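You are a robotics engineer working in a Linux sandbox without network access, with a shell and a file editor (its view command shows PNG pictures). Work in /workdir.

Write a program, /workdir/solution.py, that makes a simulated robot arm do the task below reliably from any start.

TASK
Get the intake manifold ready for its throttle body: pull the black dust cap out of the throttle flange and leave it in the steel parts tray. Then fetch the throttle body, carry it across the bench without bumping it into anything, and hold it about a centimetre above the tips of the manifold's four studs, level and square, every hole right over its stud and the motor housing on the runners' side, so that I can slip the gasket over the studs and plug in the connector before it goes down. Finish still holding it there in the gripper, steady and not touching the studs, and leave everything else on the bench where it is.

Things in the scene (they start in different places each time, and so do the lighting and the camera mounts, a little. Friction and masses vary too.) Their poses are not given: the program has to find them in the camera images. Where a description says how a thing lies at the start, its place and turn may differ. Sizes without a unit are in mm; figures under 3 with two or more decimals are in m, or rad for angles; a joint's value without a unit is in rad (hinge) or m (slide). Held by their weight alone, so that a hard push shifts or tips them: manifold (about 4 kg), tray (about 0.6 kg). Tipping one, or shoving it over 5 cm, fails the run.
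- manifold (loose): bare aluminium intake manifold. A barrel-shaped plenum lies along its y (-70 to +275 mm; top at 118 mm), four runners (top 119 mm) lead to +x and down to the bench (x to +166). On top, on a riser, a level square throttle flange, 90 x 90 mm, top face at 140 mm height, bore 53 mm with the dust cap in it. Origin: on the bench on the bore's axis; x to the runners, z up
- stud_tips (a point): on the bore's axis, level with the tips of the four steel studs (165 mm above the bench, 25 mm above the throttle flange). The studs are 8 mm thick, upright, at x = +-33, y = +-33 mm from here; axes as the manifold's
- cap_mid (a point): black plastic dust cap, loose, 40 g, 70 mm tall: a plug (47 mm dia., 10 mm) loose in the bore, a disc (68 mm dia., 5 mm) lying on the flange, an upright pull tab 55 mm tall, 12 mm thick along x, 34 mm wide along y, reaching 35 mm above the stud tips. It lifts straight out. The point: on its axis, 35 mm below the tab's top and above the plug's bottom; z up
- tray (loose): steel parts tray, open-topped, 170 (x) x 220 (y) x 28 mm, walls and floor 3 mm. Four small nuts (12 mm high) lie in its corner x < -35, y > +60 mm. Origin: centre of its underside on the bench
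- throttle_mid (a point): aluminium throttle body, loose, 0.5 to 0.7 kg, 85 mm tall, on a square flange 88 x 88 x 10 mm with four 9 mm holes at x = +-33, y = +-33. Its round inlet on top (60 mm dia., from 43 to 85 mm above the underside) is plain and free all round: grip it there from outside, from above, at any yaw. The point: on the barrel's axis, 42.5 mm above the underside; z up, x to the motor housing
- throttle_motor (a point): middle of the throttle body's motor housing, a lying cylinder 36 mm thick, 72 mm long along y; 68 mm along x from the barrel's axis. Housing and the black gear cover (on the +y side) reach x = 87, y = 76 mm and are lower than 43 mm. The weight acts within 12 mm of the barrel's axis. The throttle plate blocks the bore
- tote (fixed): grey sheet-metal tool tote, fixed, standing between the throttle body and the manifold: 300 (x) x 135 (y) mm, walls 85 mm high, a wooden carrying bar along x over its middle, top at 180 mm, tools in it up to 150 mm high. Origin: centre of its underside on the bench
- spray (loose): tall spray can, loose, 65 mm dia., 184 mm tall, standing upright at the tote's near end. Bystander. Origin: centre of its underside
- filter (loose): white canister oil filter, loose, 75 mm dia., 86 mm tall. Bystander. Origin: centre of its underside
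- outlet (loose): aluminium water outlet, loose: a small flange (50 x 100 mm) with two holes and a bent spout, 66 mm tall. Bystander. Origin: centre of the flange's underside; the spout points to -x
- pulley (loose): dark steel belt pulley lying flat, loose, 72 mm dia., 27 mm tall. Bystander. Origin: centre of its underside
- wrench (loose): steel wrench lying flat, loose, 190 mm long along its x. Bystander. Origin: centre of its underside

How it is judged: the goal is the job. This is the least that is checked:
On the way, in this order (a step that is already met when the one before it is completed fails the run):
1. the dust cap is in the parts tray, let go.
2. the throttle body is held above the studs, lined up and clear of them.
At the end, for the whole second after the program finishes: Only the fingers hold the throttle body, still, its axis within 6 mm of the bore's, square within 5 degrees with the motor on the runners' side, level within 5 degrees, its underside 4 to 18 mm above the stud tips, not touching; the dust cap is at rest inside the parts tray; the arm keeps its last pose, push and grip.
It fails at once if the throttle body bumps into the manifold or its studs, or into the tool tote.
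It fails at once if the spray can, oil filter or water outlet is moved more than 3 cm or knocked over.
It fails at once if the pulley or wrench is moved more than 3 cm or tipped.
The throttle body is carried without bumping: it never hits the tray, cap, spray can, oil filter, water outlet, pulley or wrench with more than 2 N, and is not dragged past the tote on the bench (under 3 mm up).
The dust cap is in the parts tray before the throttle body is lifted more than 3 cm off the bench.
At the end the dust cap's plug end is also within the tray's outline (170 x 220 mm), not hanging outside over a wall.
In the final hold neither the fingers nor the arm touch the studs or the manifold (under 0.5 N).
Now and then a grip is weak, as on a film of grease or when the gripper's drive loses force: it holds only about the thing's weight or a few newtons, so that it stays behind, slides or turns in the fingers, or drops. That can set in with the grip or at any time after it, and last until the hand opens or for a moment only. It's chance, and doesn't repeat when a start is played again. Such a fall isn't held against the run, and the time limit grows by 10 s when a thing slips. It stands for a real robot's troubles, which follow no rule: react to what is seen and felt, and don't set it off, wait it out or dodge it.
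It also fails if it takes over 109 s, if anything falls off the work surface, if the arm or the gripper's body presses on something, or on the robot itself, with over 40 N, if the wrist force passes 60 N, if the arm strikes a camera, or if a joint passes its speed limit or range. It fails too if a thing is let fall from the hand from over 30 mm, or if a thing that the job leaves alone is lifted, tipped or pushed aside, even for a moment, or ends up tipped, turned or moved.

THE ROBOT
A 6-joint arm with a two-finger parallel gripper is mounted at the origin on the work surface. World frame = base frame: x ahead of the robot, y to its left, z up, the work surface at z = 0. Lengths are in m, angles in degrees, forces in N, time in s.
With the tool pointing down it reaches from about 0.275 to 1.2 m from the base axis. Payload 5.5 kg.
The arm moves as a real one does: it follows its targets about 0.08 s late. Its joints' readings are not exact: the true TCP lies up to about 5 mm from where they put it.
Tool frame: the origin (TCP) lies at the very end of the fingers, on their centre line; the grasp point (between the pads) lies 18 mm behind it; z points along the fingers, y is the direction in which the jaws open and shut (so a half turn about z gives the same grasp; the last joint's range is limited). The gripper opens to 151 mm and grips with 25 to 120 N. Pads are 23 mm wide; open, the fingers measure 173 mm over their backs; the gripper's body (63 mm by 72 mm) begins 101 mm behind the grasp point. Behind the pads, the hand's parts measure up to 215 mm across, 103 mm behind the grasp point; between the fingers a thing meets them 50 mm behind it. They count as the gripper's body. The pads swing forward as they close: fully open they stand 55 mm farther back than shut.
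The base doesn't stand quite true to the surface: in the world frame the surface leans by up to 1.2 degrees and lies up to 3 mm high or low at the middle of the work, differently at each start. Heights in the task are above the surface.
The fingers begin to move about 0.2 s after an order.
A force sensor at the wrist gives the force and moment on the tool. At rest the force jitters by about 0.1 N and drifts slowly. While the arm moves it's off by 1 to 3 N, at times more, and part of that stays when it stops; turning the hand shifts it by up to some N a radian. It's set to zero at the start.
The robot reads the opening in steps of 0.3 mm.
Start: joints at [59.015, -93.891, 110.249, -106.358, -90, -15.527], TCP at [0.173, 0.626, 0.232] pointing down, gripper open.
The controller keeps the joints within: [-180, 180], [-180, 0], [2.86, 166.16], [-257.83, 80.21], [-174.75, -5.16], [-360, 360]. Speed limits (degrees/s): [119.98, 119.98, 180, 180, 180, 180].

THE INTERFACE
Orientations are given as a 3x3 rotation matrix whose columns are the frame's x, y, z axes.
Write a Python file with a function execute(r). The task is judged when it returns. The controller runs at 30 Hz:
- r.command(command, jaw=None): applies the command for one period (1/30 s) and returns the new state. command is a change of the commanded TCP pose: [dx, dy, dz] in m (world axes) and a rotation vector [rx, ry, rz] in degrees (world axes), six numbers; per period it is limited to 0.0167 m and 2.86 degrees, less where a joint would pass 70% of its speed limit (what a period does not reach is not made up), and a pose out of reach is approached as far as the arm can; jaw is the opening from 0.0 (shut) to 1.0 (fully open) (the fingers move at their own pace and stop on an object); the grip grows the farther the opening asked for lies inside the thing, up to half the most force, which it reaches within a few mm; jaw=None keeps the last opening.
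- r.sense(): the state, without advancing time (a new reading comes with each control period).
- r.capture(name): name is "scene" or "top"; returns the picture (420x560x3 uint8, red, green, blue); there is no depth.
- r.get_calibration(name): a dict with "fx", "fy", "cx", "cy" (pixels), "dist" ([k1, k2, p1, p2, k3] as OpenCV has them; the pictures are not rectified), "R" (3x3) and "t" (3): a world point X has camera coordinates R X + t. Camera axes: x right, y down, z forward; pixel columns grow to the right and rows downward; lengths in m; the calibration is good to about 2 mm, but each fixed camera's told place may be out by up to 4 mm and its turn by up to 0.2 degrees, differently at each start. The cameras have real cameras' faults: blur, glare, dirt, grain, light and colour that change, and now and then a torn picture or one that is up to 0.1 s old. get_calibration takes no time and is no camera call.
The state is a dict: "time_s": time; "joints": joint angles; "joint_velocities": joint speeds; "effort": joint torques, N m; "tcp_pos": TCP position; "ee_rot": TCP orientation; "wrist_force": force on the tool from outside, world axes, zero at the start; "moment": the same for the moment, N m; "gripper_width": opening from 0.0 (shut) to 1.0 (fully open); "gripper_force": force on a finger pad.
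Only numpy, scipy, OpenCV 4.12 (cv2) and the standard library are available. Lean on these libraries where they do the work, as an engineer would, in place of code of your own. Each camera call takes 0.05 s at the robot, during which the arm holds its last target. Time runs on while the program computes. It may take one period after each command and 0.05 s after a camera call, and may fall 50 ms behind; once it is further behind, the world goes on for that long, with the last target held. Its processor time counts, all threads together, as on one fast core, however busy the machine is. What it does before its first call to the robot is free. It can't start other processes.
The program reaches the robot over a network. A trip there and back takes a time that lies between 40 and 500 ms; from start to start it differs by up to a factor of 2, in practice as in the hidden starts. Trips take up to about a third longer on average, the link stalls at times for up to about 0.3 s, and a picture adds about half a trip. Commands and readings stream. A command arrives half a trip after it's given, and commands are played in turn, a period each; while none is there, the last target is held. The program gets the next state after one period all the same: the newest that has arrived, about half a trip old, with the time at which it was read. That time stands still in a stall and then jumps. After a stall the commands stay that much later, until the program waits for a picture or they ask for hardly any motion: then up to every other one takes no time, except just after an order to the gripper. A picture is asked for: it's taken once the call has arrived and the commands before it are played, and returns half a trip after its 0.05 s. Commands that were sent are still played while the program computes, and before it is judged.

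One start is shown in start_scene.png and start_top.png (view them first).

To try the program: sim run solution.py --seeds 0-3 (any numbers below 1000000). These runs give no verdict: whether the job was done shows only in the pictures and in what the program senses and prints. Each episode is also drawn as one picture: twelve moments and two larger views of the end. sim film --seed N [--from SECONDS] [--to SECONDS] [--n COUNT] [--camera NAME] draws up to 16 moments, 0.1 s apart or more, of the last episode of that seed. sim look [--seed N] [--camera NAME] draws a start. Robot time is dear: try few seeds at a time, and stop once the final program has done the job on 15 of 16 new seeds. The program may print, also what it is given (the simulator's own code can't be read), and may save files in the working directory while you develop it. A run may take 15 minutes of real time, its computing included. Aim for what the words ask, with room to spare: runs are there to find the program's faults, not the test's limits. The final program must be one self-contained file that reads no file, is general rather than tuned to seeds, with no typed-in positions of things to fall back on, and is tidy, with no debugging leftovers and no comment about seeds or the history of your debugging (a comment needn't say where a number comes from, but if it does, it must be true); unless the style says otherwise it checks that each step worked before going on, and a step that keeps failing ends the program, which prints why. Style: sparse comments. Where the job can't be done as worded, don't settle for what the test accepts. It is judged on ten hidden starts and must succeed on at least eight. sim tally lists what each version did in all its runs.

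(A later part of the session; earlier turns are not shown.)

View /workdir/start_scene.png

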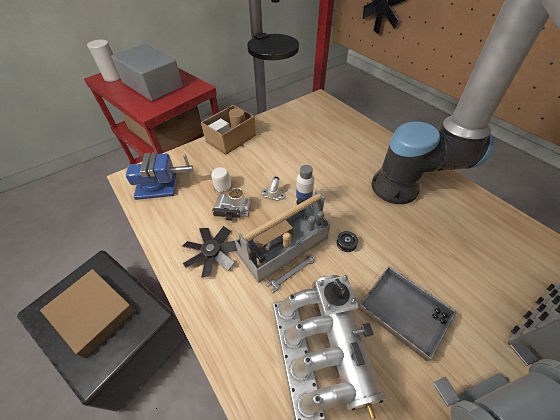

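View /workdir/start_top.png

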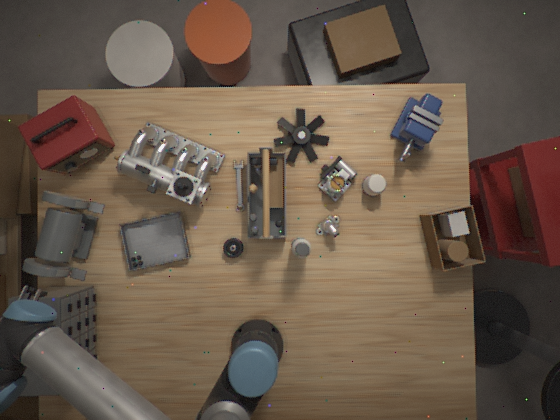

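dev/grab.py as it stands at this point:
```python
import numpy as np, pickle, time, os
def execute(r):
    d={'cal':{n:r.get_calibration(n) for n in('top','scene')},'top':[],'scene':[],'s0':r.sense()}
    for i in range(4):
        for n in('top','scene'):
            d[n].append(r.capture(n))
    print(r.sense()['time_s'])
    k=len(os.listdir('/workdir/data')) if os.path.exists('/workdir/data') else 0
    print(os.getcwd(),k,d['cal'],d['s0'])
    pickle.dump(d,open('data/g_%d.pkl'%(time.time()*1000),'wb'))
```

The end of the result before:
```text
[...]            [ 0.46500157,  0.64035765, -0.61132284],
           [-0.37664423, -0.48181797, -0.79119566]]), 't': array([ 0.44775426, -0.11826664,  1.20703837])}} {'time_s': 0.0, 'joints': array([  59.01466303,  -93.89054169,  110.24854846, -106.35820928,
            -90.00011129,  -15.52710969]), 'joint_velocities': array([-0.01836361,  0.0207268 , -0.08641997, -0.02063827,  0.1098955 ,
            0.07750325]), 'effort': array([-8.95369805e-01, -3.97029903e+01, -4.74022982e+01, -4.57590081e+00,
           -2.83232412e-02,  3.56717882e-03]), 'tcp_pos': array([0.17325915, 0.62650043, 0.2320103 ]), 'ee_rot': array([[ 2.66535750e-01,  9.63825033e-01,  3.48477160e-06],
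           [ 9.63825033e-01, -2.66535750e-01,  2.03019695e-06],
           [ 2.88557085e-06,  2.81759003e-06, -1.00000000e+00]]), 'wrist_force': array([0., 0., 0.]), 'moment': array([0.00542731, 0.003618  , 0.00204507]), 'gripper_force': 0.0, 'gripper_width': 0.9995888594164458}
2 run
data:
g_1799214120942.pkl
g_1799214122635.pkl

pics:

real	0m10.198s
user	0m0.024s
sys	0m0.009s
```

```bash
cd /workdir; sed -i '/print(os.getcwd/d' dev/grab.py; sim run dev/grab.py --seeds 2-15 | grep -c ran; ls data pics; python3 - <<'E'
import glob,pickle,cv2,numpy as np,os
fs=sorted(glob.glob('data/g_*.pkl'))
for i,f in enumerate(fs): os.rename(f,'data/s%02d.pkl'%i)
D=[pickle.load(open('data/s%02d.pkl'%i,'rb')) for i in range(len(fs))]
for n in('top','scene'):
    ims=[np.median(d[n],0).astype(np.uint8)[...,::-1] for d in D]
    cv2.imwrite('/tmp/%s.png'%n,np.vstack([np.hstack(ims[i*4:i*4+4]) for i in range(4)]))
for d in D:
    print([np.round(-d['cal'][n]['R'].T@d['cal'][n]['t'],3) for n in('top','scene')])
E
```

View /tmp/top.png

View /tmp/scene.png

```text
14
data:
g_1799214120942.pkl
g_1799214122635.pkl
g_1799214142142.pkl
g_1799214142220.pkl
g_1799214142279.pkl
g_1799214142936.pkl
g_1799214152951.pkl
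g_1799214153633.pkl
g_1799214153963.pkl
g_1799214155134.pkl
g_1799214163421.pkl
g_1799214163928.pkl
g_1799214164614.pkl
g_1799214166199.pkl
g_1799214171929.pkl
g_1799214172495.pkl

pics:
[array([ 0.423, -0.113,  1.477]), array([0.852, 0.403, 0.925])]
[array([ 0.431, -0.085,  1.5  ]), array([0.868, 0.389, 0.875])]
[array([ 0.411, -0.09 ,  1.502]), array([0.868, 0.406, 0.911])]
[array([ 0.418, -0.1  ,  1.487]), array([0.857, 0.383, 0.912])]
[array([ 0.401, -0.094,  1.498]), array([0.852, 0.396, 0.913])]
[array([ 0.426, -0.093,  1.504]), array([0.877, 0.43 , 0.901])]
[array([ 0.392, -0.119,  1.481]), array([0.836, 0.381, 0.892])]
[array([ 0.466, -0.106,  1.492]), array([0.866, 0.4  , 0.909])]
[array([ 0.447, -0.074,  1.493]), array([0.888, 0.412, 0.875])]
[array([ 0.436, -0.077,  1.502]), array([0.872, 0.425, 0.881])]
[array([ 0.403, -0.084,  1.504]), array([0.84 , 0.435, 0.9  ])]
[array([ 0.406, -0.063,  1.49 ]), array([0.846, 0.425, 0.916])]
[array([ 0.464, -0.104,  1.508]), array([0.867, 0.409, 0.902])]
[array([ 0.459, -0.098,  1.503]), array([0.888, 0.406, 0.904])]
[array([ 0.424, -0.077,  1.493]), array([0.863, 0.408, 0.896])]
[array([ 0.407, -0.105,  1.498]), array([0.851, 0.374, 0.896])]
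```

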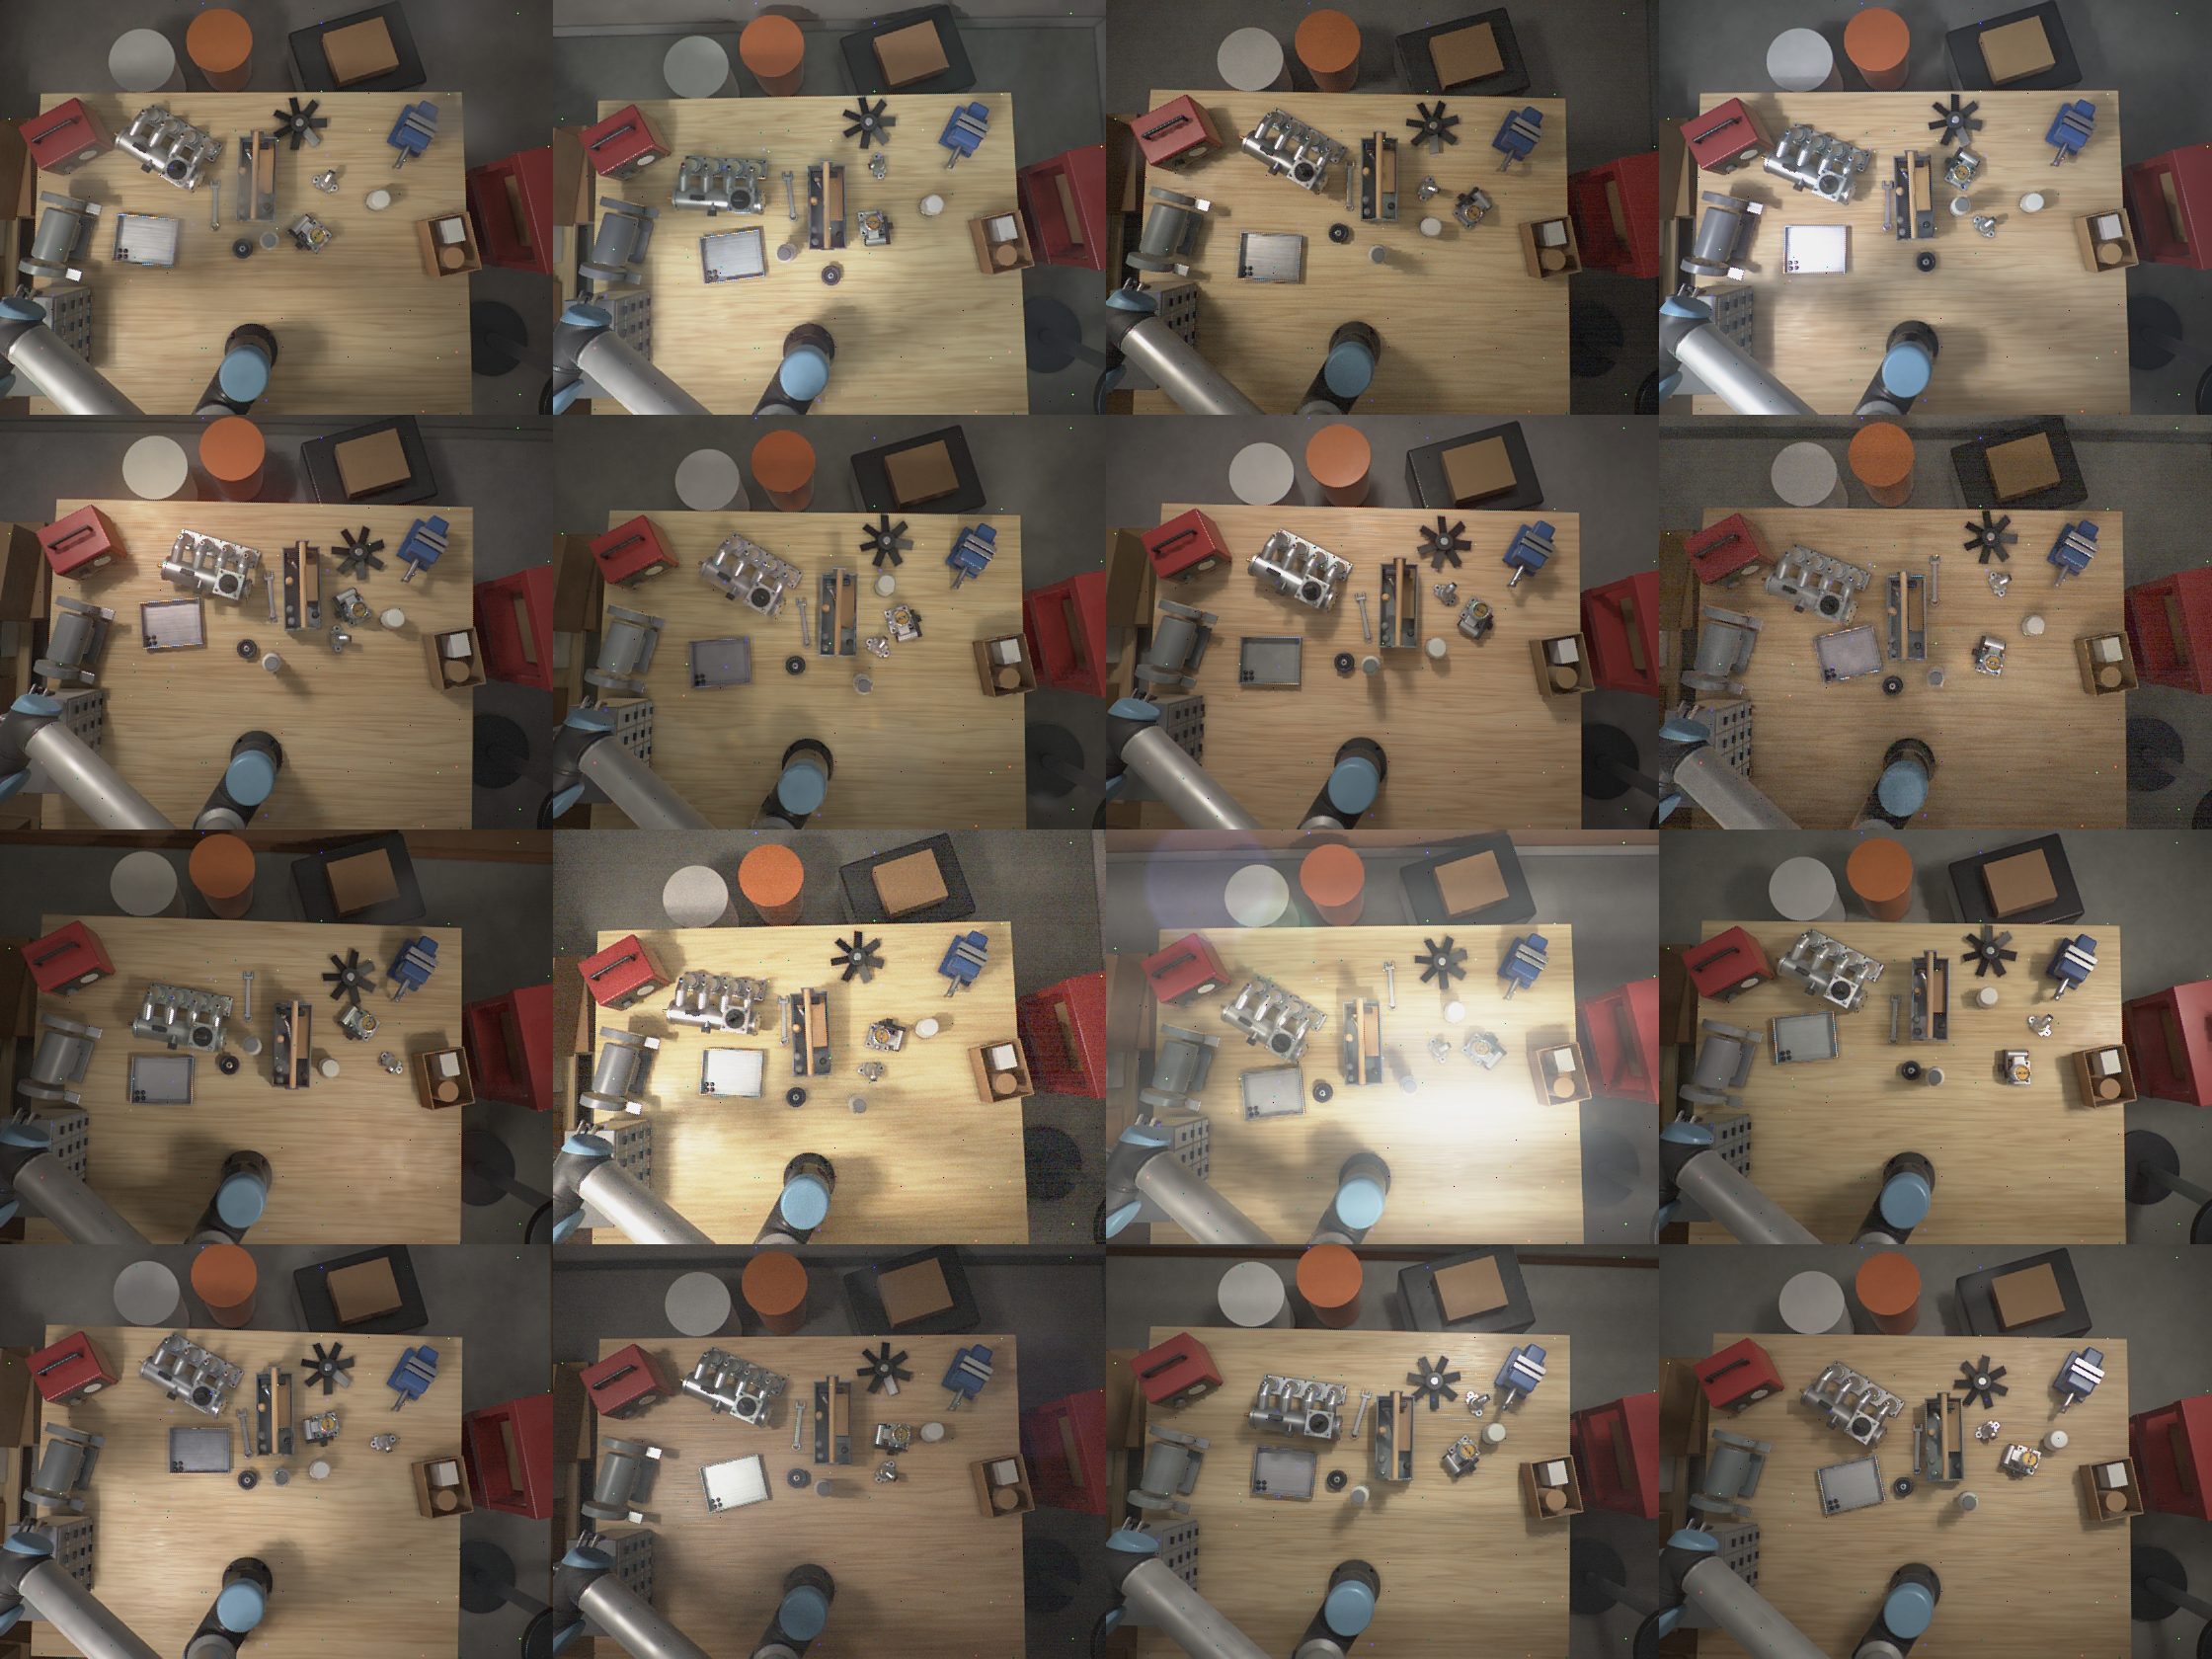

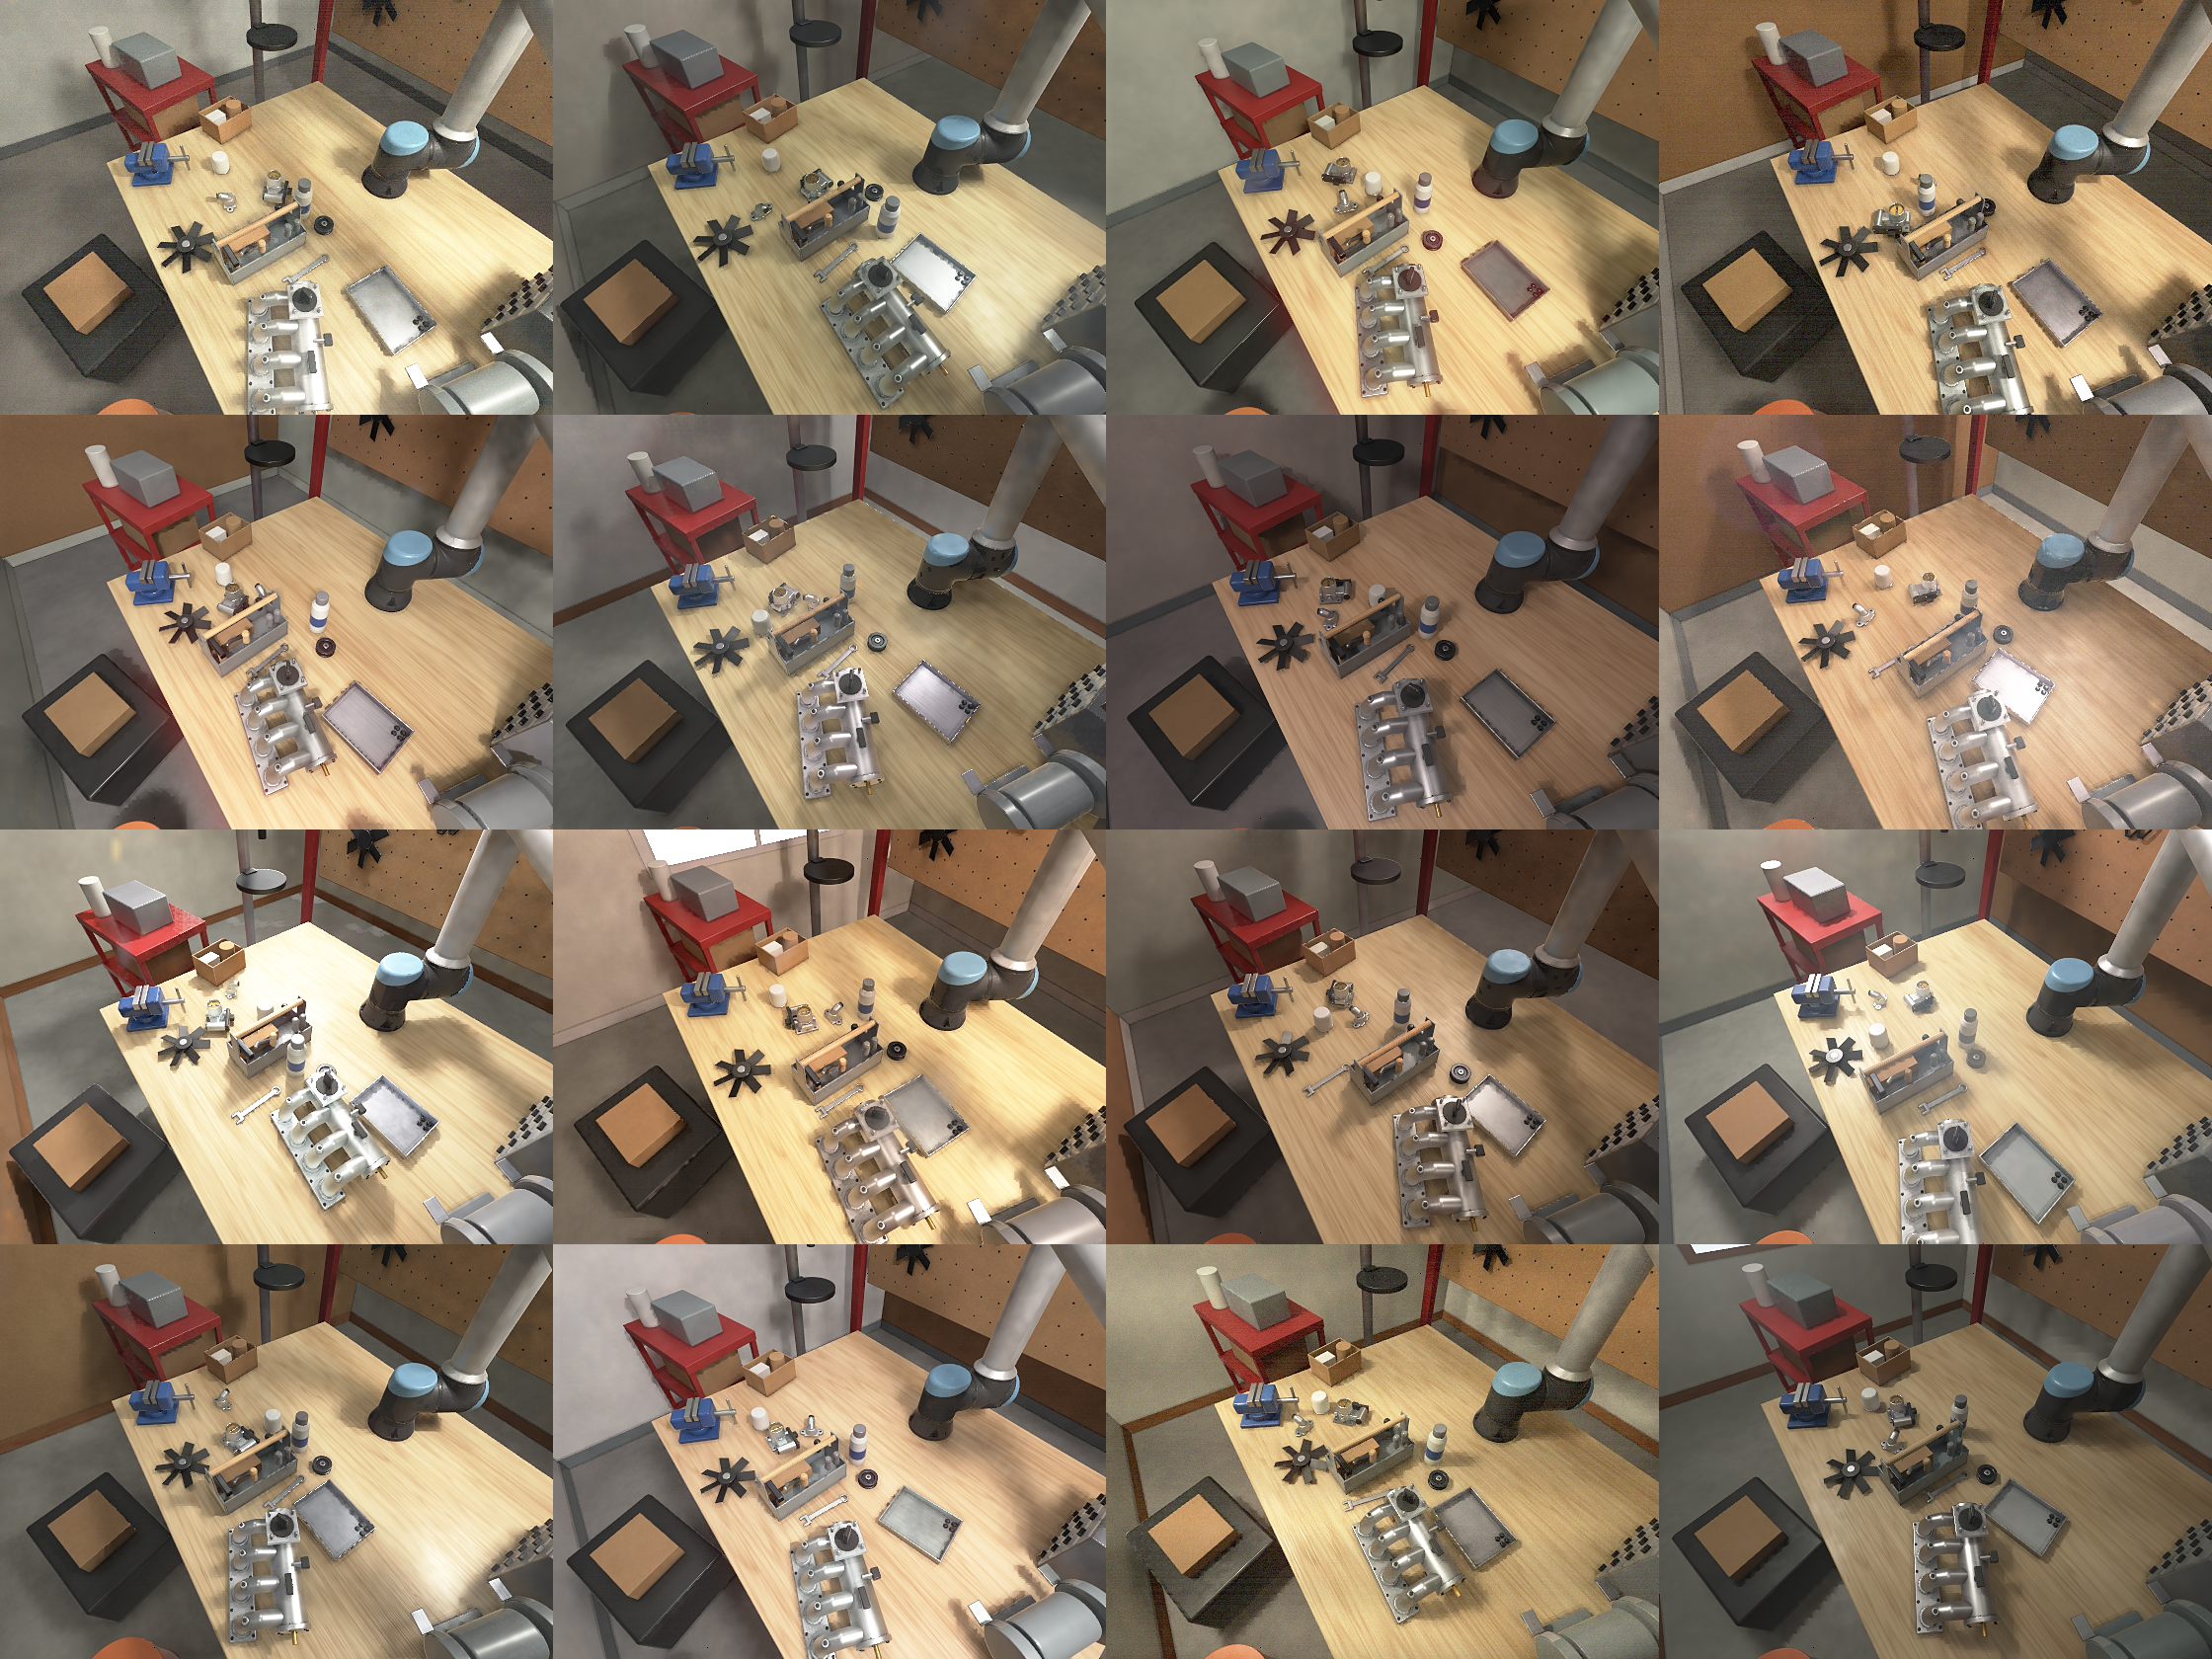

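```bash
cd /workdir; sim look --seed 0 --camera foo; sim look --seed 0; ls -la pics; cat > dev/common.py <<'E'
import pickle,cv2,numpy as np,glob
def load(i): return pickle.load(open('/workdir/data/s%02d.pkl'%i,'rb'))
def montage(ims,n,path):
    ims=list(ims)
    while len(ims)%n: ims.append(np.zeros_like(ims[0]))
    cv2.imwrite(path,np.vstack([np.hstack(ims[i:i+n]) for i in range(0,len(ims),n)])[...,::-1])
E
python3 - <<'E'
import sys; sys.path.insert(0,'dev')
from common import *
T=[(318,238),(879,227),(1472,209),(1961,175),(355,609),(902,621),(1477,609),(1991,662),(366,1024),(883,1036),(1482,1043),(2019,1073),(326,1425),(899,1434),(1467,1448),(2026,1458)]
S=[(274,180),(815,177),(1341,163),(1896,212),(236,591),(781,592),(1331,583),(1925,580),(215,1006),(797,1012),(1345,988),(1920,991),(237,1430),(779,1431),(1346,1409),(1900,1405)]
for n,P in(('top',T),('scene',S)):
    o=[]
    for i,(u,v) in enumerate(P):
        u=int(u*2240/2212)%560;v=int(v*2240/2212)%420
        im=np.mean(load(i)[n],0).astype(np.uint8)
        if n=='scene': v+=6
        o.append(cv2.resize(im[v-32:v+32,u-32:u+32],None,fx=7,fy=7,interpolation=cv2.INTER_CUBIC))
    montage(o,4,'/tmp/%s.png'%n)
E
```

View /tmp/top.png

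View /tmp/scene.png

```text
picture: /workdir/pics/look_2.png
total 520
drwxr-xr-x 2 agent agent   4096 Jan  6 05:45 .
drwxr-xr-x 5 agent agent   4096 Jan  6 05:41 ..
-rw-r--r-- 1 agent agent 520823 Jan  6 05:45 look_2.png
refused: cameras: scene, top
```

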